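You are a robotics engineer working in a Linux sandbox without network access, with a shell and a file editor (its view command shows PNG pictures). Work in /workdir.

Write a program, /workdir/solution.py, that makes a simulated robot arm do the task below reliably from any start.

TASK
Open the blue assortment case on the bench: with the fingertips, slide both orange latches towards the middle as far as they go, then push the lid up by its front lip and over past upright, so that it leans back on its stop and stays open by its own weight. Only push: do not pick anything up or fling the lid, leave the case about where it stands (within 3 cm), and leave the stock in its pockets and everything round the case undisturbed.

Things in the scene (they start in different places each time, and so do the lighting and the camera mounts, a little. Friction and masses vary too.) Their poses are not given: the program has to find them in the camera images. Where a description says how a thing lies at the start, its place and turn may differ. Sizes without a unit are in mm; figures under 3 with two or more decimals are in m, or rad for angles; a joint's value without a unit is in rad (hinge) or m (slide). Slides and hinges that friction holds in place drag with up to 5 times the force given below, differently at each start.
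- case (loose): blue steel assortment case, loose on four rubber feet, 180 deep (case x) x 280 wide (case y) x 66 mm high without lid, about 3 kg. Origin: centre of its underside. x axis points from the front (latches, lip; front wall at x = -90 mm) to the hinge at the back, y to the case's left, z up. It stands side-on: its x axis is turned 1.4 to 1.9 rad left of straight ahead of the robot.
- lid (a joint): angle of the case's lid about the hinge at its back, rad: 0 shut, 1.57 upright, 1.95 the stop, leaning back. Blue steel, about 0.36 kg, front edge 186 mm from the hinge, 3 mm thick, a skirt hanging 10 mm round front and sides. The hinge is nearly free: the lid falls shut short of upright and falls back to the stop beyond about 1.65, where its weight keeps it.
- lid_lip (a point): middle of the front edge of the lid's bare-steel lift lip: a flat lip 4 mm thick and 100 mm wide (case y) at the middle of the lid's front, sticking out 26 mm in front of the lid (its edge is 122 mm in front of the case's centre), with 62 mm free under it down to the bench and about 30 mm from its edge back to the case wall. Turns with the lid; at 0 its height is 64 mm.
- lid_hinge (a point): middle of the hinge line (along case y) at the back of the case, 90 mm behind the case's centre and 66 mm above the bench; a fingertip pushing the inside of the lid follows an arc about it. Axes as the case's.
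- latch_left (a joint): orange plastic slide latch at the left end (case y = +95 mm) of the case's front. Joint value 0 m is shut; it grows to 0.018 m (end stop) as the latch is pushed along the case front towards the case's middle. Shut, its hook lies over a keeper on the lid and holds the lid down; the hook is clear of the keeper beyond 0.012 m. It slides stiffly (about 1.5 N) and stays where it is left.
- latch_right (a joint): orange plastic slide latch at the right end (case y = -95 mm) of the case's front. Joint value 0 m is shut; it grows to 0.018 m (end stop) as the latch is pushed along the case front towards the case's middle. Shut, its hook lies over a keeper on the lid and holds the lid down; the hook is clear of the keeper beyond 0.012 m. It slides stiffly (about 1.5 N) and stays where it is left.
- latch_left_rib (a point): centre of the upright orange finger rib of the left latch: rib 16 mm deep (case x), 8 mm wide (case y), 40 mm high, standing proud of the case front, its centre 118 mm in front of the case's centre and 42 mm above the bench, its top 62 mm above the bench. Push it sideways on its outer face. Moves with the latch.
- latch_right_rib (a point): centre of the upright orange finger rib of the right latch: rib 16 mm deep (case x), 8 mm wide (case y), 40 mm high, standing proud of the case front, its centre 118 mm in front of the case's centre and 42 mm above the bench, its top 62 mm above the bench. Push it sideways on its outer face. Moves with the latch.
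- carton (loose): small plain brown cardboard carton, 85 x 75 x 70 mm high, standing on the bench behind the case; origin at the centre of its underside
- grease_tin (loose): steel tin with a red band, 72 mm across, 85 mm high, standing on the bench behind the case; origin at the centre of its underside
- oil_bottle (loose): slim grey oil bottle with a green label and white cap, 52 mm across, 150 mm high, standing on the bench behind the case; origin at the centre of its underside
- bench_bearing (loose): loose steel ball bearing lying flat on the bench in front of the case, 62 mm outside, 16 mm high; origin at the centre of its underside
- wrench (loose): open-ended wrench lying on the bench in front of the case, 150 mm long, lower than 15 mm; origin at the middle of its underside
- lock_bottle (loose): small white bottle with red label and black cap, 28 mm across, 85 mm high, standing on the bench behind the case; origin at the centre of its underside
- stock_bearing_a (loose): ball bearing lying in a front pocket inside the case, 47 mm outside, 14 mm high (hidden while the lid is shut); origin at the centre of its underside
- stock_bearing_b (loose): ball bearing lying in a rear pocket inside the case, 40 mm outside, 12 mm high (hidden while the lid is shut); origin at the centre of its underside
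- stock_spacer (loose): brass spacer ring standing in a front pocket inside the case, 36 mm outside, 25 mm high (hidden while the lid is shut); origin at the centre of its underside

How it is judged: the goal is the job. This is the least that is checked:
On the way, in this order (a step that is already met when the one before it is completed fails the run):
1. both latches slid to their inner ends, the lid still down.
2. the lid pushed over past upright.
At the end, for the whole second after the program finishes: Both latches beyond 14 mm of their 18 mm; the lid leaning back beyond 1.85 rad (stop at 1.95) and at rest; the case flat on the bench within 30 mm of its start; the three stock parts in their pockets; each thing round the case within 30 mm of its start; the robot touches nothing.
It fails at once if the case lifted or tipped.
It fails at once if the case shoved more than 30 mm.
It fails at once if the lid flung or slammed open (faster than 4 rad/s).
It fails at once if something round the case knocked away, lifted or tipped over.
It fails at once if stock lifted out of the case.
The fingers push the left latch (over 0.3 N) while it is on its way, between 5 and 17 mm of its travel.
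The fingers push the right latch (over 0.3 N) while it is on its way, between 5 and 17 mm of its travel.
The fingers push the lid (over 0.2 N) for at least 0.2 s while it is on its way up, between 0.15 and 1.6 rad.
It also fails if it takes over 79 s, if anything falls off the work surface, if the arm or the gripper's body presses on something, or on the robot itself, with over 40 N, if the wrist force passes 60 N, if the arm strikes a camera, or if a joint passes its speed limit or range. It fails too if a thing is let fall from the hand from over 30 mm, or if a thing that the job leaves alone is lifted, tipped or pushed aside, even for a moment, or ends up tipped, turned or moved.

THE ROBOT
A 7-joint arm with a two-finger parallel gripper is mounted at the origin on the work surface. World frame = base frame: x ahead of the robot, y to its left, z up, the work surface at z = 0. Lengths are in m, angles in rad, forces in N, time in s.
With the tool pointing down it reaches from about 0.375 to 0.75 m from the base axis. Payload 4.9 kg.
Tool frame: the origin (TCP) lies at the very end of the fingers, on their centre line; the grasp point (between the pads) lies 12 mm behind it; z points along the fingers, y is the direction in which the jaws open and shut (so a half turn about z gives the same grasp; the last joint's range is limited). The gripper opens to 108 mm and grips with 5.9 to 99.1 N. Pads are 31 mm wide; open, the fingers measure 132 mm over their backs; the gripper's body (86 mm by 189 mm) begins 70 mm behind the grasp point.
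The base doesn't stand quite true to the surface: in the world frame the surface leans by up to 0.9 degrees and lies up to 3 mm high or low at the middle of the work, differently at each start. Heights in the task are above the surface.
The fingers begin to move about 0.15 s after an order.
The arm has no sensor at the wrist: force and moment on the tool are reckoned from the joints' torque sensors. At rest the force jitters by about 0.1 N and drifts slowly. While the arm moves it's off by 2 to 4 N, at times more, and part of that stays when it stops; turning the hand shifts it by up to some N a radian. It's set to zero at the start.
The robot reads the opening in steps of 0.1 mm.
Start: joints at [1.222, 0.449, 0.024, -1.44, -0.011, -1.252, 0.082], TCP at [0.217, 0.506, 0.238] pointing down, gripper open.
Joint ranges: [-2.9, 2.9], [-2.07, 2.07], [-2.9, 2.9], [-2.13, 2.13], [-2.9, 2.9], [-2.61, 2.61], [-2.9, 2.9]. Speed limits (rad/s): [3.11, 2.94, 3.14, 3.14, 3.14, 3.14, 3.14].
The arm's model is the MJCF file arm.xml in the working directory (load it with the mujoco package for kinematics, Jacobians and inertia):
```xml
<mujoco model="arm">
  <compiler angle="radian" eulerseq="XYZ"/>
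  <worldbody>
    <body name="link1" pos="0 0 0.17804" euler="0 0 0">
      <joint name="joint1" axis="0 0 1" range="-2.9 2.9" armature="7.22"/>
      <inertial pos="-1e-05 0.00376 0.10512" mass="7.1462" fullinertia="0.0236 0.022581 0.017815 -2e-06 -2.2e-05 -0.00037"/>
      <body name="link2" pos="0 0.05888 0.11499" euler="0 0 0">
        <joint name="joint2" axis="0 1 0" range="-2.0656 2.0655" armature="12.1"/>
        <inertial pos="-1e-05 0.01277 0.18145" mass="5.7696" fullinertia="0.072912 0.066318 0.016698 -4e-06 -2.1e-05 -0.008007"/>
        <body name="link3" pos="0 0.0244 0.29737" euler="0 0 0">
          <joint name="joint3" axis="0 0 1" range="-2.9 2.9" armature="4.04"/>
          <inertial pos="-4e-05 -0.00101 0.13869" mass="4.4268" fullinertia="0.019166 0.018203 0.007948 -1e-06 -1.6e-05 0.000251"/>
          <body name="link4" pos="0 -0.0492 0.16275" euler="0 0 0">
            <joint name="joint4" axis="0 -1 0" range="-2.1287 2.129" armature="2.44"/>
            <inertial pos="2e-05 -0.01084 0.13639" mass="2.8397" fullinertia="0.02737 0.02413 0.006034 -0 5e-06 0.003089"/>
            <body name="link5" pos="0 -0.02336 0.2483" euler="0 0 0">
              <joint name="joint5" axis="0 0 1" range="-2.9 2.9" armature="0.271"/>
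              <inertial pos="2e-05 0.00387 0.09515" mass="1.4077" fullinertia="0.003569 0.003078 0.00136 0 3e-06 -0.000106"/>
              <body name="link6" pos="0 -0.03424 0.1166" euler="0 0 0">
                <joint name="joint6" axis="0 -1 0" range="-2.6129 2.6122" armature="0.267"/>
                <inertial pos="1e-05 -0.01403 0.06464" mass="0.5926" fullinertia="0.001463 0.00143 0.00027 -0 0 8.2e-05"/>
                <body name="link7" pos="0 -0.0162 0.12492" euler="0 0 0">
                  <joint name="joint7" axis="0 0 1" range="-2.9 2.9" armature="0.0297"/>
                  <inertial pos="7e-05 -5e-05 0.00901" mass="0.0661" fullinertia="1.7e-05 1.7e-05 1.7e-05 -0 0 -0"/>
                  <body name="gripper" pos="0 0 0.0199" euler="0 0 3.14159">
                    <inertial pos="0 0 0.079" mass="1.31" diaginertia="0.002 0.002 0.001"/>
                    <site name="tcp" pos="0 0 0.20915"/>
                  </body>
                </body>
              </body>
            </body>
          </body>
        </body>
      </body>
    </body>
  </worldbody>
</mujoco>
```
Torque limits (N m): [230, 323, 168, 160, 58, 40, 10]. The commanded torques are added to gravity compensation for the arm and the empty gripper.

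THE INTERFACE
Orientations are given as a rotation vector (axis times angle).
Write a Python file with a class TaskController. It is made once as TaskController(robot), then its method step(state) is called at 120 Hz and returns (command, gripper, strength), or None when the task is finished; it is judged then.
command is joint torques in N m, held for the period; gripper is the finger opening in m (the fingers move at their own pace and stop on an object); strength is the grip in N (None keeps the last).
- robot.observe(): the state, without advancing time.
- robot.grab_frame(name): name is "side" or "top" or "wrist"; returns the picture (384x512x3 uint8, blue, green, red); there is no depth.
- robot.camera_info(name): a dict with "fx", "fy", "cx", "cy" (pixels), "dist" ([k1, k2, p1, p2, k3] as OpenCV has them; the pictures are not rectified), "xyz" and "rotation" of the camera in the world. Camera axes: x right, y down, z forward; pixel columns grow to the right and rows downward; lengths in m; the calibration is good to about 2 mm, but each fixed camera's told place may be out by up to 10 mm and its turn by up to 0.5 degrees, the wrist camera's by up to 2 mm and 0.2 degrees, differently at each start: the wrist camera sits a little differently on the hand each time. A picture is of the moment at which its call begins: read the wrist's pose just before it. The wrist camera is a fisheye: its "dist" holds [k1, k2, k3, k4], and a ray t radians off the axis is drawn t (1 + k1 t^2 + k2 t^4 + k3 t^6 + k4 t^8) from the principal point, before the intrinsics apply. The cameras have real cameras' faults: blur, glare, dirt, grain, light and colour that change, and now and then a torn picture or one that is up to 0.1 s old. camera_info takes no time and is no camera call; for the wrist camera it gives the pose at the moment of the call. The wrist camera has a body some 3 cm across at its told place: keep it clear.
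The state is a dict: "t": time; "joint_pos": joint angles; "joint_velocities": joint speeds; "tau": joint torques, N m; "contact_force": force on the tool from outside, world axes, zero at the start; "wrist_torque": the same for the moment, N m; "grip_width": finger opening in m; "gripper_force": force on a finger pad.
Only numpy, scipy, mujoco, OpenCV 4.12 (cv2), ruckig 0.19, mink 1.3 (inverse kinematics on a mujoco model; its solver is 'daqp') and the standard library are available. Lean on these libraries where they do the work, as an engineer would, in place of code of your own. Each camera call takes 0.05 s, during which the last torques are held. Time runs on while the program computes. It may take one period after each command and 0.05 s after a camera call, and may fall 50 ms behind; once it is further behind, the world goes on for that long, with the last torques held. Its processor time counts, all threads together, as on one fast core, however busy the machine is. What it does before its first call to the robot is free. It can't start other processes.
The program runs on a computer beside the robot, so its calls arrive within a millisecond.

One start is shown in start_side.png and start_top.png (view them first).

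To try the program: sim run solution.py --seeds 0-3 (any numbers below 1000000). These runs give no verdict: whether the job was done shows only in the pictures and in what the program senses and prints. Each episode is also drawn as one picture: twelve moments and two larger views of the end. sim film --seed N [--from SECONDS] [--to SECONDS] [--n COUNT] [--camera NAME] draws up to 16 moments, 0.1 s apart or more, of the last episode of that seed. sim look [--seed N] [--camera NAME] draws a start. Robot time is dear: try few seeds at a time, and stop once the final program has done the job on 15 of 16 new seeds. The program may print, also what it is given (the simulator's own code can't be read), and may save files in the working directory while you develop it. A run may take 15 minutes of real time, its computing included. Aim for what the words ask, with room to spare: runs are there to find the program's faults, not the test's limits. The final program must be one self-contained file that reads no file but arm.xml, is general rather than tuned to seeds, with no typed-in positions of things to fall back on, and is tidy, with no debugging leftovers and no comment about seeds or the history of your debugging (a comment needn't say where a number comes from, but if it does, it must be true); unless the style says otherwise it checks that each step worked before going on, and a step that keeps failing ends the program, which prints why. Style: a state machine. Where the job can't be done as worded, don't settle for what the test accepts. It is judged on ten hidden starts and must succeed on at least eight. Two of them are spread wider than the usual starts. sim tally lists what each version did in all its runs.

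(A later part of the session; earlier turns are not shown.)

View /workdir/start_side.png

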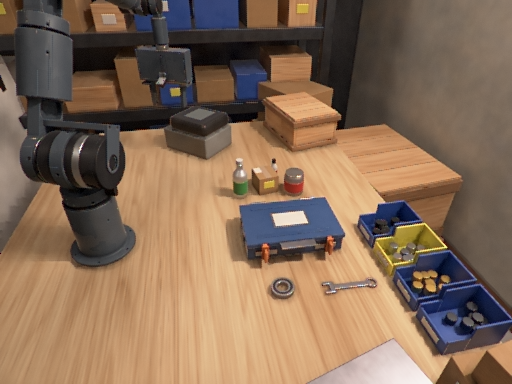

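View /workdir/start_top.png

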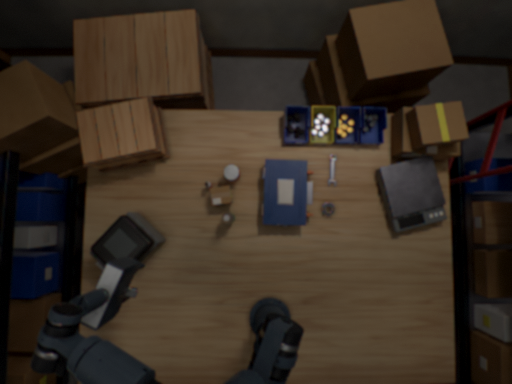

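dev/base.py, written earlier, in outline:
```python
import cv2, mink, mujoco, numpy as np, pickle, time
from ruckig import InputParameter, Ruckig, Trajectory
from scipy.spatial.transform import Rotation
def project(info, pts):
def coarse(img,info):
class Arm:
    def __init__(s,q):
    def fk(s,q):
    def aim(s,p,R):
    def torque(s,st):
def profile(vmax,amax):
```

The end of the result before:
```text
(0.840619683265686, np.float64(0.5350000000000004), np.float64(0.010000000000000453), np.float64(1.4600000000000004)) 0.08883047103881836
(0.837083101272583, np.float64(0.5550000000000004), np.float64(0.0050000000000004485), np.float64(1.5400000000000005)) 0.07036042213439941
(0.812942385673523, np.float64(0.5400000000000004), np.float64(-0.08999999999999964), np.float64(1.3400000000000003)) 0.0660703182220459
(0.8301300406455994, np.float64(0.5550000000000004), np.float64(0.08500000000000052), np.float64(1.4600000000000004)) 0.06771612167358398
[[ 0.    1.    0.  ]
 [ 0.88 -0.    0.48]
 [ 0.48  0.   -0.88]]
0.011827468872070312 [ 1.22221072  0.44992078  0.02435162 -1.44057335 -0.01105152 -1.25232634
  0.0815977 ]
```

```bash
cd /workdir; sim run dev/probe1.py --seeds 0,2; ls data pics
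```

```text
seed 0: ran (11.24 s)
  peaks (forces smoothed over 0.04 s; joint_speed as a share of its limit): {'wrist_N': 1.12, 'joint_speed': 0.27}
  printed:
    (0.8128749132156372, np.float64(0.5400000000000004), np.float64(-0.08999999999999964), np.float64(1.3400000000000003)) 0.10204551900000003
    3.875 [-0.35  0.46 -0.02 -1.36  0.01 -1.32 -1.72] [-0.0001  0.0001  0.0001] [-2.8  0.6 -0.5]
    5.4333 [-0.37  0.54  0.   -1.53 -0.   -1.07 -1.7 ] [ 0.      0.     -0.0001] [-2.6  0.3 -0.9]
    6.8833 [-0.59  0.61  0.06 -1.43  0.27 -1.2  -1.98] [ 0.  0. -0.] [-1.4  1.2  1. ]
    8.275 [-0.69  0.71  0.07 -1.37  0.47 -1.33 -2.14] [ 0.  0. -0.] [-0.1  1.   2.3]
    9.7417 [-0.85  0.98  0.09 -1.2   0.64 -1.51 -2.34] [-0. -0.  0.] [-2.8 -1.9  6. ]
seed 2: ran (11.02 s)
  peaks (forces smoothed over 0.04 s; joint_speed as a share of its limit): {'wrist_N': 1.09, 'joint_speed': 0.28}
  printed:
    (0.8360623121261597, np.float64(0.5550000000000004), np.float64(0.0050000000000004485), np.float64(1.5400000000000005)) 0.10328904900000002
    3.6583 [-0.19  0.48 -0.   -1.33  0.   -1.33 -1.73] [-0.     -0.      0.0001] [ 1.3 -1.1  0.1]
    5.2167 [-0.19  0.56  0.01 -1.49 -0.01 -1.09 -1.72] [ 0.     -0.     -0.0001] [ 1.4 -0.1  1. ]
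    6.6667 [-0.41  0.63  0.07 -1.39  0.26 -1.23 -1.99] [0. 0. 0.] [ 0.6 -0.   0.2]
    8.0583 [-0.51  0.73  0.08 -1.32  0.46 -1.36 -2.14] [0.     0.0001 0.    ] [-0.4 -0.3 -0.3]
    9.525 [-0.66  1.01  0.09 -1.14  0.63 -1.54 -2.33] [ 0.0001 -0.     -0.    ] [ 0.6 -0.8 -0.3]
seed 0 drawn, picture: /workdir/pics/film_6_0.png
seed 2 drawn, picture: /workdir/pics/film_6_2.png
2 run
data:
p0_291774.pkl
p0_317756.pkl
p0_322785.pkl
p0_331107.pkl
p1_424581.pkl
p1_435667.pkl

pics:
a.png
b.png
film_6_0.png
film_6_2.png
look_1.png
look_2.png
look_3.png
look_4.png
```

```bash
cd /workdir; python3 - <<'E'
import pickle,glob,cv2,numpy as np
ims=[]
for f in sorted(glob.glob('data/p1_*')):
    c,sh,log=pickle.load(open(f,'rb')); L=np.array(log)
    print(np.abs(L[:,1:8]).max(0).round(4),np.abs(L[:,8:11]).max(0).round(4),L[:,11:14].min(0),L[:,11:14].max(0))
    ims+= [s[2] for s in sh[1:]]
cv2.imwrite('pics/a.png',np.vstack([np.hstack(ims[i:i+3]) for i in range(0,12,3)]))
E
```

View /workdir/pics/a.png

View /workdir/pics/film_6_0.png

```text
[0.0012 0.0008 0.0023 0.0014 0.0041 0.0026 0.0074] [0.0006 0.0014 0.0003] [-2.25714242 -2.8952169  -2.76491537] [3.39520113 2.06399224 2.62891401]
[0.0012 0.0008 0.0023 0.0015 0.0041 0.0026 0.0075] [0.0006 0.0014 0.0004] [-4.19925763 -3.21141576 -2.7234967 ] [1.11721911 2.70893268 6.55673049]
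```

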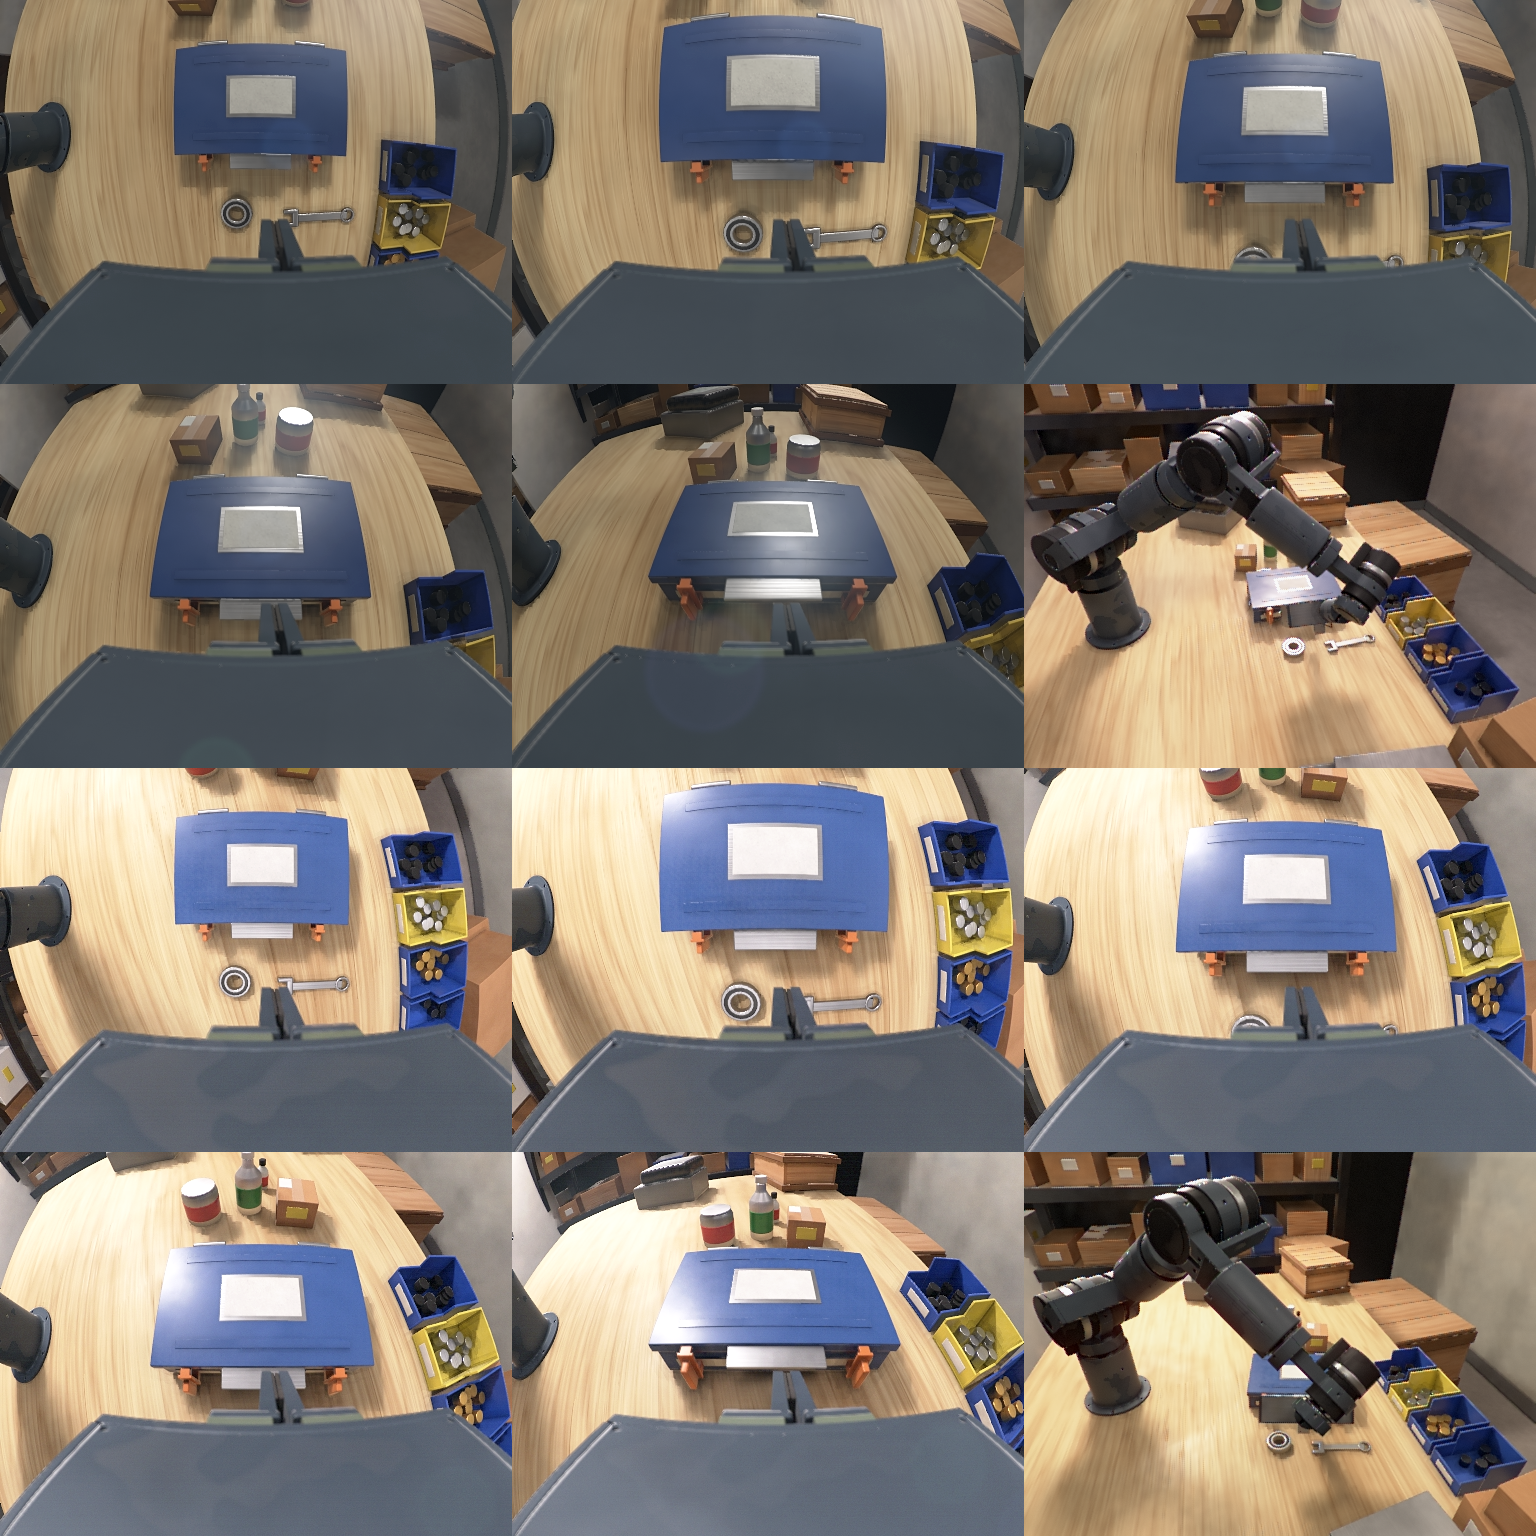

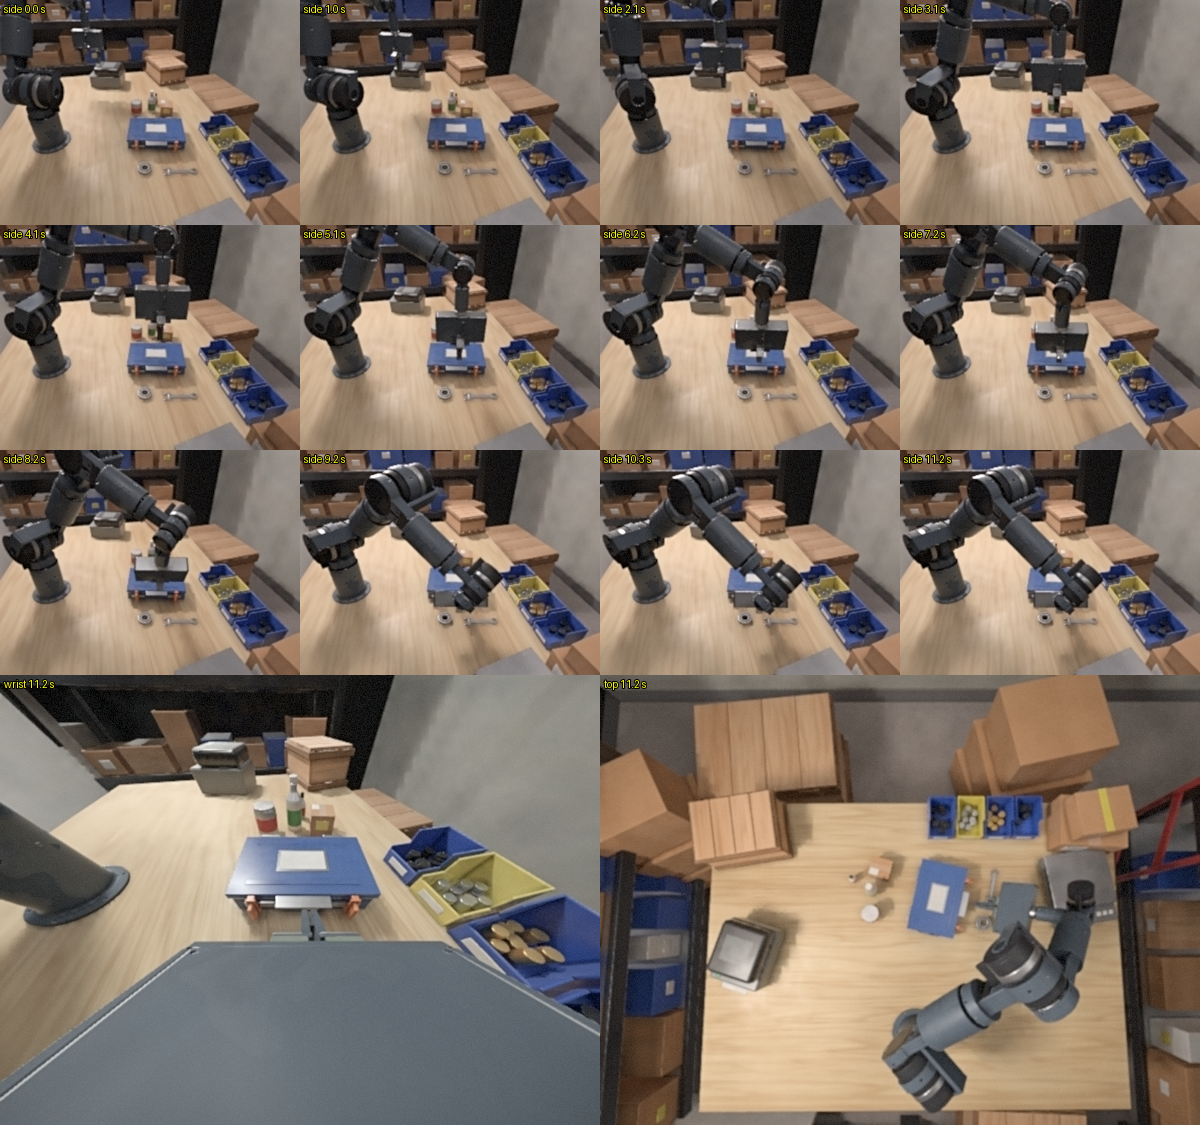

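```bash
cd /workdir; cat > dev/v1.py <<'E'
import sys; sys.path.insert(0,'dev')
from base import *
import glob
from scipy.optimize import least_squares
def W(P,pts): return Rotation.from_euler('z',P[3]).apply(pts)+P[:3]
def blue(im):
    f=im.astype(np.float32); return (f[...,0]-f[...,2])/(f[...,0]+f[...,2]+10)
def outline(xf,xb,h):
    t=np.linspace(-.9,.9,30); o=np.ones(30)
    pts=np.vstack([np.c_[xf*o,h*t],np.c_[xb*o,h*t],np.c_[(xf+xb)/2+t*(xb-xf)/2,h*o],np.c_[(xf+xb)/2+t*(xb-xf)/2,-h*o]])
    n=np.repeat([[-1,0,0],[1,0,0],[0,1,0],[0,-1,0]],30,0)
    return np.c_[pts,np.full(120,.069)],n
def fit(shots,P):
    X=np.r_[P,0.09,0.144]
    for rng in [0.02,0.006,0.004]:
        obs=[]
        pts,n=outline(-.096,X[4],X[5])
        for _,i,im,_ in shots:
            s=np.linspace(-rng,rng,81)
            uv=project(i,W(X,(pts[:,None]+s[None,:,None]*n[:,None]).reshape(-1,3))).reshape(120,81,2).astype(np.float32)
            b=cv2.remap(blue(im),uv,None,cv2.INTER_LINEAR)
            from scipy.ndimage import gaussian_filter1d
            g=-gaussian_filter1d(b,0.001/(s[1]-s[0]),axis=1,order=1); k=g.argmax(1)
            u=uv[np.arange(120),k]; d=uv[:,-1]-uv[:,0]
            tt=np.cross(n,[0,0,1]); tv=project(i,W(X,pts+tt*1e-3))-project(i,W(X,pts)); tv/=np.linalg.norm(tv,axis=1)[:,None]
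            obs.append((i,u,tv[:,::-1]*[1,-1]))
        def res(X):
            p,_=outline(-.096,X[4],X[5])
            return np.concatenate([((project(i,W(X,p))-u)*nn).sum(1) for i,u,nn in obs])
        r=least_squares(res,X,loss='cauchy',f_scale=0.5,x_scale=1e-3); X=r.x
    return X,r.fun
out=[]
for f in sorted(glob.glob('data/p1_*')):
    c,sh,log=pickle.load(open(f,'rb'))
    X,r=fit(sh[1:4],np.array([c[1],c[2],0,c[3]])); print(c,X.round(4),np.median(np.abs(r)))
    print(np.median(r.reshape(3,4,30),axis=2).round(2))
    for k in [2,3,5]:
        Y,Xg=np.meshgrid(np.arange(.16,-.16,-.0002),np.arange(-.085,-.14,-.0002))
        uv=project(sh[k][1],W(X,np.c_[Xg.ravel(),Y.ravel(),np.full(Y.size,.062)])).reshape(*Y.shape,2).astype(np.float32)
        im=cv2.remap(sh[k][2],uv,None,cv2.INTER_CUBIC)
        for x,y in [(-.11,.099),(-.126,.099),(-.11,.091),(-.126,.091),(-.122,.05),(-.096,.144)]:
            for sg in (1,-1): cv2.circle(im,(int((.16-sg*y)/.0002),int((-.085-x)/.0002)),2,(0,255,0),-1)
        out.append(im)
cv2.imwrite('pics/a.png',np.vstack(out))
E
python3 dev/v1.py
```

View /workdir/pics/a.png

```text
(0.8360623121261597, np.float64(0.5550000000000004), np.float64(0.0050000000000004485), np.float64(1.5400000000000005)) [ 5.443e-01  7.000e-03 -1.300e-03  1.539e+00  8.980e-02  1.420e-01] 0.18059934560579505
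[[ 0.09  0.28 -0.06  0.11]
 [ 0.05  0.07 -0.12 -0.13]
 [-0.08 -0.04  0.13  0.03]]
(0.8128749132156372, np.float64(0.5400000000000004), np.float64(-0.08999999999999964), np.float64(1.3400000000000003)) [ 5.3150e-01 -8.8200e-02  1.3000e-03  1.3437e+00  9.0300e-02  1.4250e-01] 0.16954300076851572
[[-0.06  0.08 -0.    0.11]
 [ 0.08 -0.24  0.07 -0.2 ]
 [-0.09  0.06 -0.03  0.07]]
```

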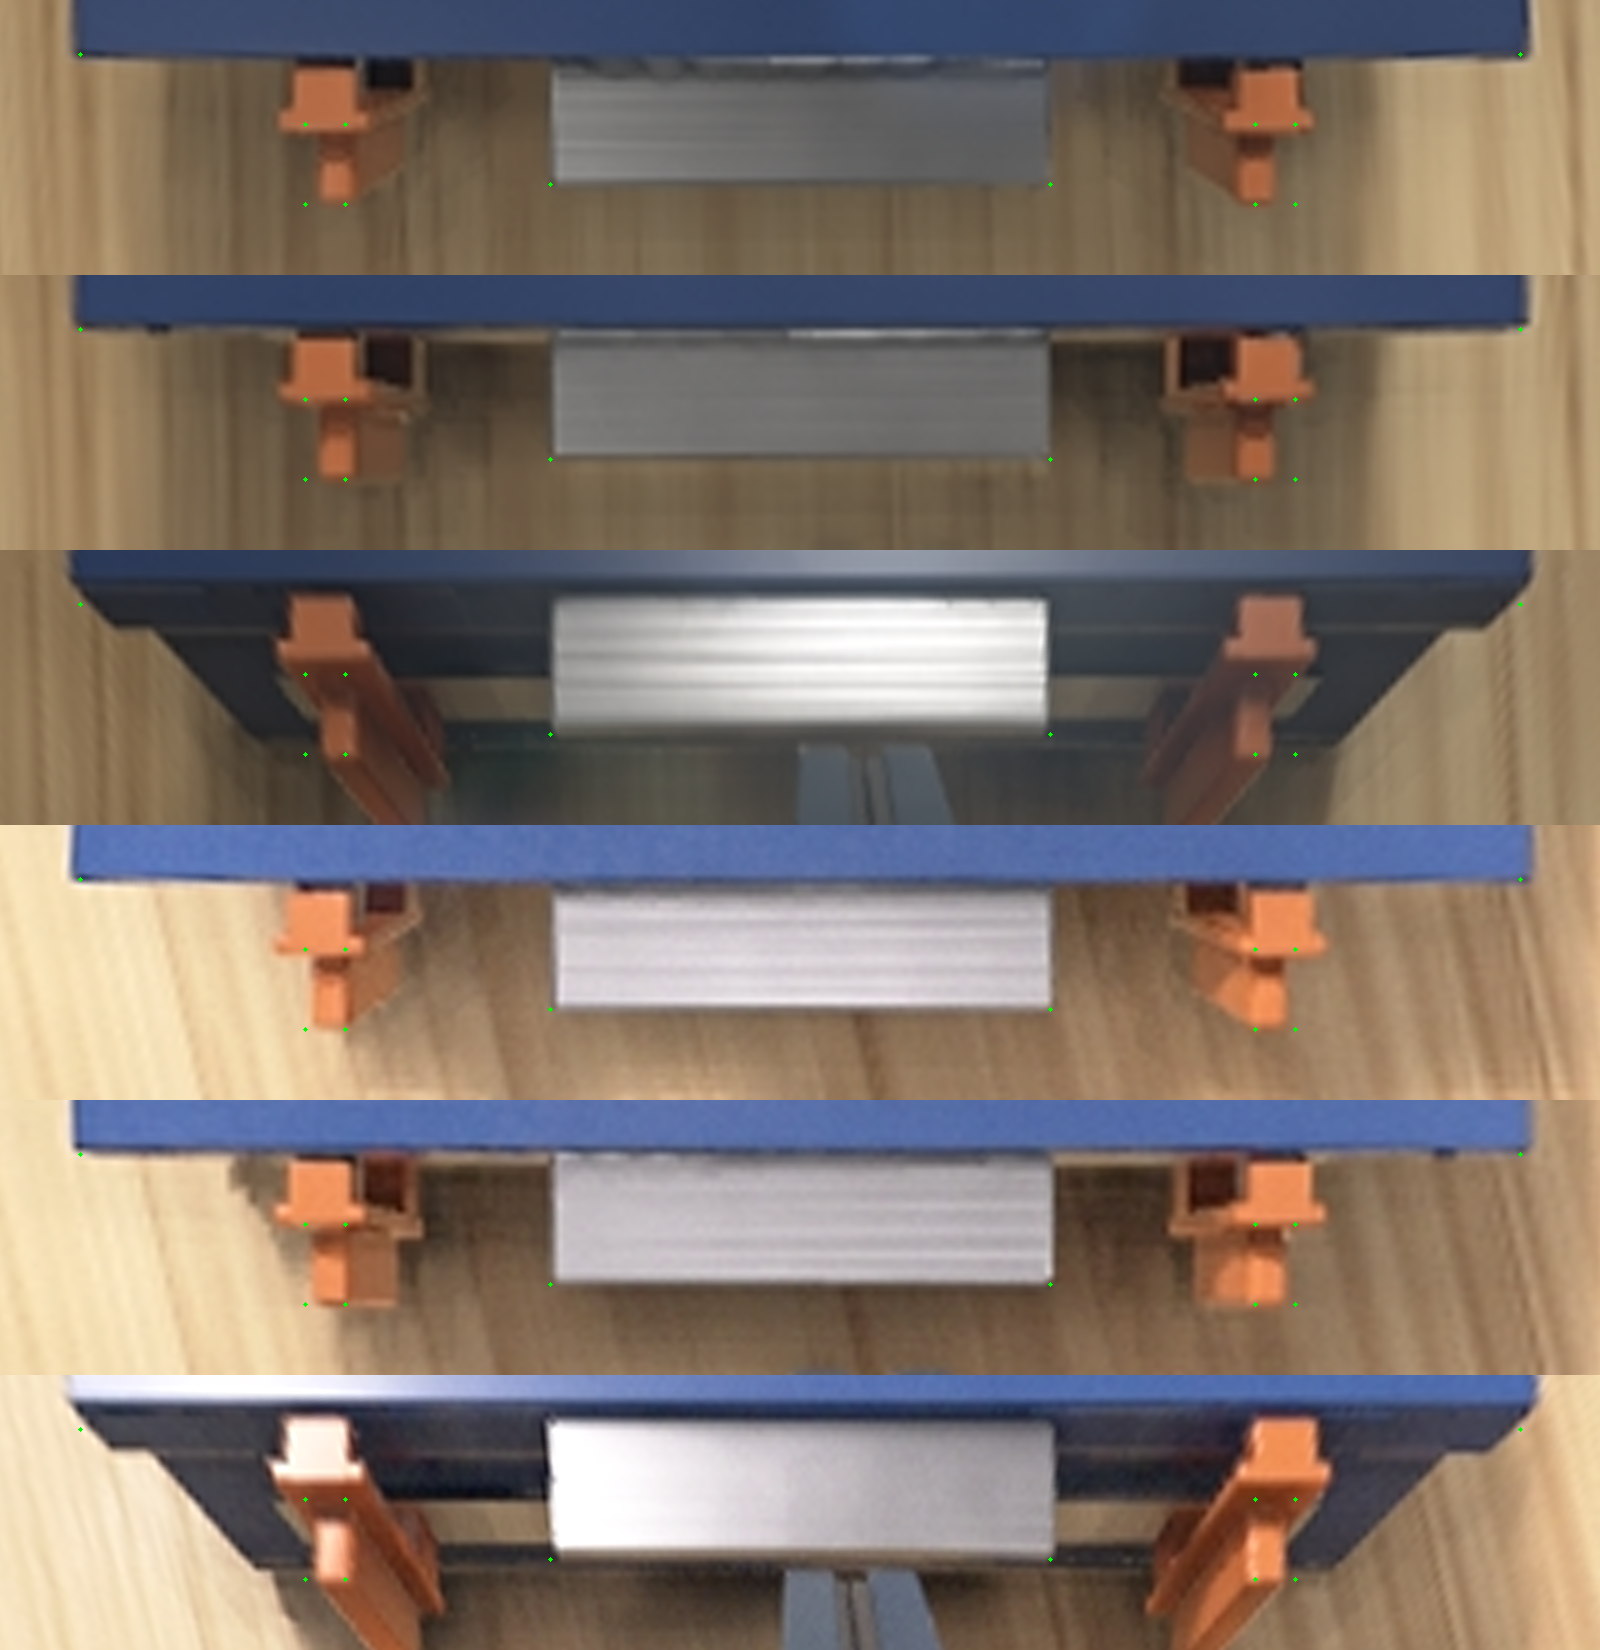

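```bash
cd /workdir; cat > solution.py <<'E'
"""Open the blue assortment case: slide both latches in, then push the lid over.

    FIND_CASE -> SURVEY <-> SLIDE_LATCH
                   |
                LIFT_LID -> CHECK_LID -> DONE        (any state -> FAILED)

Each state is a generator that yields once per control period and returns the
next state. The fingers stay shut and are used as a single pusher. Positions
are in metres and in the case's frame unless they are called world.
"""
from collections import Counter, deque
from dataclasses import dataclass
from enum import Enum, auto

import cv2
import mink
import mujoco
import numpy as np
from ruckig import InputParameter, Ruckig, Trajectory
from scipy.ndimage import gaussian_filter1d
from scipy.optimize import least_squares
from scipy.spatial.transform import Rotation

DT = 1 / 120

# The case.
LID_FRONT, LID_BACK, LID_HALF_WIDTH, LID_TOP = -0.096, 0.090, 0.1425, 0.069
HINGE = np.array([0.090, 0.0, 0.066])
LIP_RADIUS = 0.212
LID_STOP = 1.95
RIB_X, RIB_Z, RIB_TOP = -0.118, 0.042, 0.062
RIB_OUTER_FACE = 0.099
LATCH_TRAVEL = 0.018
LATCH_SIDES = {"left": 1, "right": -1}

# The robot.
FINGER_HALF_WIDTH = 0.0155
FINGER_THICKNESS = 0.012
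TCP_TO_WRIST = 0.354
WRIST_REACH = 0.75
TORQUE_LIMITS = np.array([230, 323, 168, 160, 58, 40, 10])
GRIP = 20.0

# The job.
TRANSIT_HEIGHT = 0.26
SURVEY_VIEWS = [((-0.15, 0.0, 0.15), 0.3), ((-0.16, 0.03, 0.20), 0.1),
                ((-0.18, -0.03, 0.18), 0.4)]            # TCP, tilt
LATCH_HOME = 0.015
LATCH_SPEED = 0.012
LIFT_RADIUS = LIP_RADIUS - 0.014
LIFT_START, LIFT_EASE, LIFT_END = -0.135, 1.45, 1.82    # fingertip's angle about the hinge
LIFT_TILTS = (0.78, 0.40)
MAX_CASE_SHIFT = 0.020
MAX_TRIES = 3


class State(Enum):
    FIND_CASE = auto()
    SURVEY = auto()
    SLIDE_LATCH = auto()
    LIFT_LID = auto()
    CHECK_LID = auto()
    DONE = auto()
    FAILED = auto()


class StepFailed(Exception):
    """A step cannot be completed; the message says why."""


@dataclass
class CasePose:
    origin: np.ndarray
    yaw: float

    def direction(self, vectors):
        return Rotation.from_euler("z", self.yaw).apply(vectors)

    def to_world(self, points):
        return self.origin + self.direction(points)


def tool_rotation(heading, tilt):
    """Fingers pointing down, then swung by `tilt` towards the world direction `heading`."""
    return Rotation.from_euler("ZYX", [heading, -tilt, np.pi])


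def turn_about_hinge(points, angle):
    """Where points of the shut lid lie when it is open by `angle`."""
    return HINGE + Rotation.from_euler("y", angle).apply(np.asarray(points) - HINGE)


# ---------------------------------------------------------------- vision

class Picture:
    """A camera frame together with the calibration it was taken with."""

    def __init__(self, info, image):
        self.info = info
        b, g, r = cv2.split(image.astype(np.float32))
        self.blue = (b - r) / (b + r + 10)
        self.orange = (r - g) / (r + g + 10)

    def project(self, points):
        """Pixels of world points, given as an array of any shape (..., 3)."""
        c = self.info
        rays = (points.reshape(-1, 3) - c["xyz"]) @ Rotation.from_rotvec(c["rotation"]).as_matrix()
        matrix = np.array([[c["fx"], 0, c["cx"]], [0, c["fy"], c["cy"]], [0, 0, 1.0]])
        dist = np.asarray(c["dist"], float)
        model = cv2.fisheye if len(dist) == 4 else cv2
        pixels = model.projectPoints(rays[None], np.zeros(3), np.zeros(3), matrix, dist)[0]
        return pixels.reshape(*points.shape[:-1], 2)

    def sample(self, channel, grid):
        """Values of a colour channel at a grid (rows, columns, 3) of world points."""
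        return cv2.remap(channel, self.project(grid).astype(np.float32), None,
                         cv2.INTER_LINEAR, borderMode=cv2.BORDER_REPLICATE)


def search_lid(picture):
    """Rough pose of the shut case from a lid-sized blue rectangle within reach, or None."""
    cell = 0.005
    x, y = np.meshgrid(np.arange(0.1, 1.0, cell), np.arange(-0.6, 0.6, cell))
    blue = picture.sample(picture.blue, np.dstack([x, y, np.full_like(x, LID_TOP)]))
    blue = np.clip((blue - np.median(blue)) / 0.35, 0, 1)
    reachable = ((np.hypot(x, y) > 0.3) & (np.hypot(x, y) < 0.75)).astype(np.uint8)
    u, v = np.meshgrid(*[np.arange(-44, 45) * cell] * 2)
    best_score, best = 0.5, None
    for yaw in np.arange(1.0, 2.31, 0.05):
        cos, sin = np.cos(yaw), np.sin(yaw)
        beyond = np.maximum(np.abs(u * cos + v * sin) - (LID_BACK - LID_FRONT) / 2,
                            np.abs(v * cos - u * sin) - LID_HALF_WIDTH)
        inside, outside = (beyond > -0.04) & (beyond < 0), (beyond > 0) & (beyond < 0.025)
        template = (inside / inside.sum() - outside / outside.sum()).astype(np.float32)
        _, score, _, (col, row) = cv2.minMaxLoc(cv2.filter2D(blue, -1, template), reachable)
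        if score > best_score:
            best_score, best = score, CasePose(np.array([x[row, col], y[row, col], 0.0]), yaw)
    return best


def lid_outline(count=24):
    """Points on the front, back, left and right edges of the shut lid, and outward normals."""
    along = np.linspace(0.05, 0.95, count)
    x = LID_FRONT + along * (LID_BACK - LID_FRONT)
    y = (2 * along - 1) * LID_HALF_WIDTH
    edges = [(LID_FRONT, y), (LID_BACK, y), (x, LID_HALF_WIDTH), (x, -LID_HALF_WIDTH)]
    points = np.array([np.stack(np.broadcast_arrays(ex, ey, LID_TOP), -1) for ex, ey in edges])
    normals = np.repeat([[-1.0, 0, 0], [1, 0, 0], [0, 1, 0], [0, -1, 0]], count, axis=0)
    return points.reshape(-1, 3), normals


def fit_lid(picture, guess):
    """Pose of the case fitted to the shut lid's edges, or None if they don't support it."""
    points, normals = lid_outline()
    pose = guess
    for span in (0.030, 0.010, 0.004):
        offsets = np.linspace(-span, span, 61)
        origins, outward = pose.to_world(points), pose.direction(normals)
        blue = picture.sample(picture.blue, origins[:, None] + offsets[:, None] * outward[:, None])
        drop = -gaussian_filter1d(blue, 0.0012 / (offsets[1] - offsets[0]), axis=1, order=1)
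        rays = origins + offsets[drop.argmax(axis=1), None] * outward - picture.info["xyz"]

        def misfit(p):
            trial = CasePose(p[:3], p[3])
            depth = (p[2] + LID_TOP - picture.info["xyz"][2]) / rays[:, 2]
            seen = picture.info["xyz"] + depth[:, None] * rays
            return np.sum((seen - trial.to_world(points)) * trial.direction(normals), axis=1)

        fit = least_squares(misfit, [*pose.origin, pose.yaw], loss="cauchy", f_scale=span / 6,
                            max_nfev=25)
        pose = CasePose(fit.x[:3], fit.x[3])
    support = (np.abs(fit.fun) < 0.0015).reshape(4, -1).mean(axis=1)
    plausible = support.min() > 0.4 and support.mean() > 0.7 and abs(pose.origin[2]) < 0.010
    return pose if plausible else None


def measure_latch(picture, case, side):
    """Travel of a latch, read from the outer edge of its rib's top, or None if not seen."""
    step, window = 0.00025, 20
    travel, x = np.meshgrid(np.arange(-0.014, 0.032, step), RIB_X - np.linspace(0, 0.005, 6))
    grid = np.dstack([x, side * (RIB_OUTER_FACE - travel), np.full_like(x, RIB_TOP)])
    orange = picture.sample(picture.orange, case.to_world(grid.reshape(-1, 3)).reshape(grid.shape))
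    kernel = np.r_[np.ones(window), -np.ones(window)] / window
    rise = np.convolve(orange.mean(axis=0), kernel, "valid")
    edge = rise.argmax()
    if rise[edge] < 0.04 or edge in (0, len(rise) - 1):
        return None
    return travel[0, edge + window] - step / 2


def measure_lid_angle(picture, case):
    return LID_STOP


# ---------------------------------------------------------------- motion

class Arm:
    """Turns a stream of TCP poses into joint torques (differential IK, computed torque)."""

    BANDWIDTH, DAMPING_RATIO, INTEGRAL_RATE, INTEGRAL_LIMIT = 28.0, 0.85, 4.0, 0.01

    def __init__(self, joint_pos):
        self.model = mujoco.MjModel.from_xml_path("arm.xml")
        self.model.opt.gravity[:] = 0           # the robot adds gravity compensation
        self.data = mujoco.MjData(self.model)
        self.reference = mink.Configuration(self.model, joint_pos)
        self.tcp_task = mink.FrameTask("tcp", "site", position_cost=1.0, orientation_cost=0.5)
        self.elbow_task = mink.PostureTask(self.model, cost=[0, 0, 0.003, 0, 0, 0, 0], gain=0.02)
        self.elbow_task.set_target(joint_pos)
        self.limits = [mink.ConfigurationLimit(self.model),
                       mink.VelocityLimit(self.model, {f"joint{i}": 2.0 for i in range(1, 8)})]
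        self.velocity, self.integral = np.zeros(7), np.zeros(7)
        start = self.reference.get_transform_frame_to_world("tcp", "site")
        self.position = start.translation().copy()
        self.rotation = Rotation.from_matrix(start.rotation().as_matrix())

    def torques(self, state):
        """Advance the reference towards (position, rotation) and track it."""
        self.tcp_task.set_target(mink.SE3.from_rotation_and_translation(
            mink.SO3.from_matrix(self.rotation.as_matrix()), self.position))
        velocity = mink.solve_ik(self.reference, [self.tcp_task, self.elbow_task], DT, "daqp",
                                 damping=1e-5, limits=self.limits)
        error = self.reference.q - state["joint_pos"]
        self.integral = np.clip(self.integral + self.INTEGRAL_RATE * error * DT,
                                -self.INTEGRAL_LIMIT, self.INTEGRAL_LIMIT)
        self.data.qpos[:], self.data.qvel[:] = state["joint_pos"], velocity
        self.data.qacc[:] = (
            np.clip((velocity - self.velocity) / DT, -10, 10)
            + self.BANDWIDTH ** 2 * (error + self.integral)
            + 2 * self.DAMPING_RATIO * self.BANDWIDTH * (velocity - state["joint_velocities"]))
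        mujoco.mj_inverse(self.model, self.data)
        self.reference.integrate_inplace(velocity, DT)
        self.velocity = velocity
        return np.clip(self.data.qfrc_inverse, -0.8 * TORQUE_LIMITS, 0.8 * TORQUE_LIMITS)


def ramp(start, end, speed, acceleration, start_speed=0.0, end_speed=0.0):
    """Jerk-limited run of one coordinate, one value per control period."""
    move = InputParameter(1)
    move.current_position, move.current_velocity = [start], [start_speed]
    move.target_position, move.target_velocity = [end], [end_speed]
    move.max_velocity, move.max_acceleration = [speed], [acceleration]
    move.max_jerk = [6 * acceleration]
    trajectory = Trajectory(1)
    Ruckig(1).calculate(move, trajectory)
    for t in np.arange(DT, trajectory.duration + DT, DT):
        yield trajectory.at_time(t)[0][0]


# ---------------------------------------------------------------- the job

class TaskController:
    def __init__(self, robot):
        cv2.setNumThreads(1)
        self.robot = robot
        self.sensed = robot.observe()
        self.arm = Arm(self.sensed["joint_pos"])
        self.forces = deque(maxlen=6)
        self.tries = Counter()
        self.case = None
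        self.case_start = None
        self.latch = None
        self.state = State.FIND_CASE
        self.machine = self.run()

    def step(self, state):
        self.sensed = state
        self.forces.append(state["contact_force"])
        next(self.machine, None)
        if self.state in (State.DONE, State.FAILED):
            return None
        return self.arm.torques(self.sensed), 0.0, GRIP

    def run(self):
        handlers = {State.FIND_CASE: self.find_case, State.SURVEY: self.survey,
                    State.SLIDE_LATCH: self.slide_latch, State.LIFT_LID: self.lift_lid,
                    State.CHECK_LID: self.check_lid}
        try:
            while self.state in handlers:
                self.state = yield from handlers[self.state]()
        except StepFailed as reason:
            self.report(f"giving up: {reason}")
            yield from self.wait(0.3)
            self.state = State.FAILED

    # States.

    def find_case(self):
        """Find the case roughly with a fixed camera and bring the hand over it."""
        for camera in ("top", "top", "top", "side", "side"):
            self.case = search_lid((yield from self.look(camera)))
            if self.case is not None:
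                break
        else:
            raise StepFailed("neither fixed camera shows the case")
        yield from self.move((SURVEY_VIEWS[0][0][0], 0, TRANSIT_HEIGHT))
        return State.SURVEY

    def survey(self):
        """Measure the case and both latches with the wrist camera; choose what comes next."""
        for position, tilt in SURVEY_VIEWS * 2:
            yield from self.move(position, tilt)
            travel = yield from self.measure_case()
            if travel is not None:
                break
        else:
            raise StepFailed("the wrist camera cannot make out the shut lid and its latches")
        if self.case_start is None:
            self.case_start = self.case
        shift = np.linalg.norm((self.case.origin - self.case_start.origin)[:2])
        self.report(f"latches at {1e3 * travel['left']:.1f} and {1e3 * travel['right']:.1f} mm, "
                    f"case moved {1e3 * shift:.1f} mm")
        if shift > MAX_CASE_SHIFT:
            raise StepFailed("the case slides away when it is pushed")
        for self.latch in LATCH_SIDES:
            if travel[self.latch] < LATCH_HOME:
                return State.SLIDE_LATCH
        return State.LIFT_LID

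    def slide_latch(self):
        """Push a latch's rib inwards with the back of a finger until its stop is felt."""
        self.count_try(f"sliding the {self.latch} latch")
        side = LATCH_SIDES[self.latch]
        inwards = self.case.direction([0, -side, 0])

        def beside_rib(travel, height=RIB_Z):
            return (RIB_X - 0.0125, side * (RIB_OUTER_FACE + FINGER_THICKNESS - travel), height)

        yield from self.move(beside_rib(-0.012, 0.09))
        yield from self.move_guarded(beside_rib(-0.012))
        yield from self.wait(0.2)
        rest = self.force()
        for travel in ramp(-0.012, LATCH_TRAVEL + 0.005, LATCH_SPEED, 0.1):
            self.arm.position = self.case.to_world(beside_rib(travel))
            yield
            if (rest - self.force()) @ inwards > 12:
                break
        yield from self.move(beside_rib(travel - 0.008), speed=0.05)
        yield from self.move(beside_rib(travel - 0.008, 0.09))
        return State.SURVEY

    def lift_lid(self):
        """Reach under the lip and carry it on a fingertip until the lid tips onto its stop."""
        self.count_try("lifting the lid")
        heading = self.lift_heading()
        position, rotation = self.lift_pose(LIFT_START, heading)
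        ahead = position + self.case.direction([-0.030, 0, 0.013])
        yield from self.move_world(ahead + [0, 0, 0.05], rotation)
        yield from self.move_world(ahead, rotation, speed=0.08)
        yield from self.move_world(position, rotation, speed=0.05)
        for angle in [*ramp(LIFT_START, 0.1, 0.15, 0.6, end_speed=0.15),
                      *ramp(0.1, LIFT_EASE, 0.5, 0.6, start_speed=0.15, end_speed=0.2),
                      *ramp(LIFT_EASE, LIFT_END, 0.2, 0.6, start_speed=0.2)]:
            self.arm.position, self.arm.rotation = self.lift_pose(angle, heading)
            yield
        yield from self.wait(0.3)
        return State.CHECK_LID

    def check_lid(self):
        """Draw back and see that the lid rests on its stop."""
        yield from self.move((-0.06, 0, 0.26), 0.7)
        angle = measure_lid_angle((yield from self.look("wrist")), self.case)
        return State.DONE

    # Sensing.

    def force(self):
        """Outside force on the tool in world axes, smoothed over a few periods."""
        return np.mean(self.forces, axis=0)

    def look(self, camera):
        """Take a picture, having stood still for longer than a frame can be stale."""
        yield from self.wait(0.25)
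        picture = Picture(self.robot.camera_info(camera), self.robot.grab_frame(camera))
        self.sensed = self.robot.observe()
        return picture

    def measure_case(self):
        """Update the case's pose and return the latches' travel, once two pictures agree."""
        previous = None
        for _ in range(3):
            picture = yield from self.look("wrist")
            case = fit_lid(picture, self.case)
            if case is None:
                continue
            travel = [measure_latch(picture, case, side) for side in LATCH_SIDES.values()]
            if None in travel:
                continue
            reading = np.r_[case.origin, travel]
            if previous is not None and np.abs(reading - previous).max() < 0.0015:
                self.case = case
                return dict(zip(LATCH_SIDES, (reading + previous)[3:] / 2))
            previous = reading
        return None

    # Moving.

    def wait(self, seconds):
        for _ in range(round(seconds / DT)):
            yield

    def move_world(self, position, rotation, speed=0.3):
        """Straight move of the TCP to a world pose."""
        start, start_rotation = self.arm.position, self.arm.rotation
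        turn = (start_rotation.inv() * rotation).as_rotvec()
        length = max(np.linalg.norm(position - start), 0.3 * np.linalg.norm(turn), 1e-3)
        for share in ramp(0, 1, speed / length, 0.6 / length):
            self.arm.position = start + share * (position - start)
            self.arm.rotation = start_rotation * Rotation.from_rotvec(share * turn)
            yield

    def move(self, position, tilt=0.0, speed=0.3):
        """Straight move to a place in the case's frame, the hand square to the case."""
        yield from self.move_world(self.case.to_world(position),
                                   tool_rotation(self.case.yaw, tilt), speed)

    def move_guarded(self, position):
        yield from self.move(position, speed=0.06)

    def lift_heading(self):
        """Heading of the tilted hand: square to the case, or swung until the wrist can reach."""
        for heading in self.case.yaw - np.linspace(0, 0.6, 13):
            position, rotation = self.lift_pose(LIFT_START, heading)
            wrist = position - rotation.apply([0, 0, TCP_TO_WRIST])
            if np.hypot(*wrist[:2]) < WRIST_REACH:
                break
        return heading

    def lift_pose(self, angle, heading):
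        """World TCP pose that puts the fingertips' upper edge on the lip's arc at `angle`."""
        share = np.clip(angle / LIFT_END, 0, 1)
        share = share * share * (3 - 2 * share)
        rotation = tool_rotation(heading + share * (self.case.yaw - heading),
                                 np.interp(share, (0, 1), LIFT_TILTS))
        edge = self.case.to_world(turn_about_hinge(HINGE - [LIFT_RADIUS, 0, 0], angle))
        return edge - rotation.apply([FINGER_HALF_WIDTH, 0, 0]), rotation

    # Book-keeping.

    def count_try(self, step):
        self.tries[step] += 1
        if self.tries[step] > MAX_TRIES:
            raise StepFailed(f"{step} failed {MAX_TRIES} times")

    def report(self, message):
        print(f"{self.sensed['t']:5.1f} s {self.state.name}: {message}")
E
cat > dev/tail.py <<'E'

import pickle as _pk
_Base=TaskController
class _Rob:
    def __init__(s,r): s.r=r; s.shots=[]
    def observe(s): return s.r.observe()
    def camera_info(s,n): return s.r.camera_info(n)
    def grab_frame(s,n):
        i=s.r.camera_info(n); im=s.r.grab_frame(n); s.shots.append((n,i,im,s.c.state.name,s.c.sensed['t'],None if s.c.case is None else (s.c.case.origin,s.c.case.yaw))); return im
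class TaskController(_Base):
    def __init__(s,robot):
        r=_Rob(robot); r.c=s; super().__init__(r); s.log=[]; s.dd=mujoco.MjData(s.arm.model); s.tag=int(robot.camera_info('top')['xyz'][0]*1e6)
    def step(s,st):
        out=super().step(st)
        s.dd.qpos[:]=st['joint_pos']; mujoco.mj_kinematics(s.arm.model,s.dd)
        if s.case is not None:
            Z=Rotation.from_euler('z',-s.case.yaw)
            s.log.append(np.r_[st['t'],s.state.value,Z.apply(s.arm.position-s.case.origin),Z.apply(s.dd.site_xpos[0]-s.case.origin),Z.apply(st['contact_force']),st['gripper_force'],st['grip_width'],st['joint_pos']])
        if out is None:
            print('tag',s.tag,s.case)
            _pk.dump((s.robot.shots,np.array(s.log)),open('/workdir/data/r_%d.pkl'%s.tag,'wb'))
        return out
E
python3 - <<'E'
import pickle,glob,time,numpy as np
from solution import *
for f in sorted(glob.glob('data/p0_*')):
    d=pickle.load(open(f,'rb'))
    for n in ('top','side'):
        t=time.time(); print(n,search_lid(Picture(*d[n])),round(time.time()-t,3))
for f in sorted(glob.glob('data/p1_*')):
    c,sh,log=pickle.load(open(f,'rb'))
    for k in (1,2,3,4):
        t=time.time(); P=Picture(sh[k][1],sh[k][2]); cs=fit_lid(P,CasePose(np.array([c[1],c[2],0]),c[3]))
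        print(cs,cs and [measure_latch(P,cs,s) for s in (1,-1)],round(time.time()-t,3))
E
```

```text
top CasePose(origin=array([0.535, 0.01 , 0.   ]), yaw=np.float64(1.4500000000000004)) 0.092
side CasePose(origin=array([0.535, 0.005, 0.   ]), yaw=np.float64(1.5000000000000004)) 0.082
top CasePose(origin=array([0.555, 0.005, 0.   ]), yaw=np.float64(1.5500000000000005)) 0.076
side None 0.077
top CasePose(origin=array([ 0.54, -0.09,  0.  ]), yaw=np.float64(1.3500000000000003)) 0.071
side CasePose(origin=array([ 0.53, -0.09,  0.  ]), yaw=np.float64(1.3500000000000003)) 0.075
top CasePose(origin=array([0.555, 0.085, 0.   ]), yaw=np.float64(1.4500000000000004)) 0.075
side CasePose(origin=array([0.56, 0.06, 0.  ]), yaw=np.float64(1.4500000000000004)) 0.076
CasePose(origin=array([ 0.54418346,  0.00685169, -0.00262027]), yaw=np.float64(1.5381794792666523)) [np.float64(0.0016250000000000136), np.float64(0.003125000000000015)] 0.014
CasePose(origin=array([ 0.54440138,  0.00703678, -0.00184984]), yaw=np.float64(1.5397371470369088)) [np.float64(0.0018750000000000138), np.float64(0.0038750000000000156)] 0.01
CasePose(origin=array([ 0.54440755,  0.00715501, -0.0020498 ]), yaw=np.float64(1.5387795036732121)) [np.float64(0.002125000000000014), np.float64(0.0038750000000000156)] 0.012
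CasePose(origin=array([ 0.5443505 ,  0.00726416, -0.00211362]), yaw=np.float64(1.5380595116108586)) [np.float64(0.0023750000000000143), np.float64(0.0036250000000000154)] 0.012
CasePose(origin=array([ 0.53140621, -0.08819083,  0.00129517]), yaw=np.float64(1.3432784737887147)) [np.float64(0.0003750000000000126), np.float64(0.00012500000000001236)] 0.012
CasePose(origin=array([ 0.53167049, -0.08805568,  0.0016715 ]), yaw=np.float64(1.3436467029451553)) [np.float64(0.0011250000000000131), np.float64(0.0016250000000000136)] 0.012
CasePose(origin=array([ 0.53144387, -0.08820991,  0.00145237]), yaw=np.float64(1.34403154717634)) [np.float64(0.0011250000000000131), np.float64(0.0013750000000000134)] 0.012
CasePose(origin=array([ 0.53134279, -0.08841528,  0.00160696]), yaw=np.float64(1.3445028991342947)) [np.float64(0.0011250000000000131), np.float64(0.0013750000000000134)] 0.011
```

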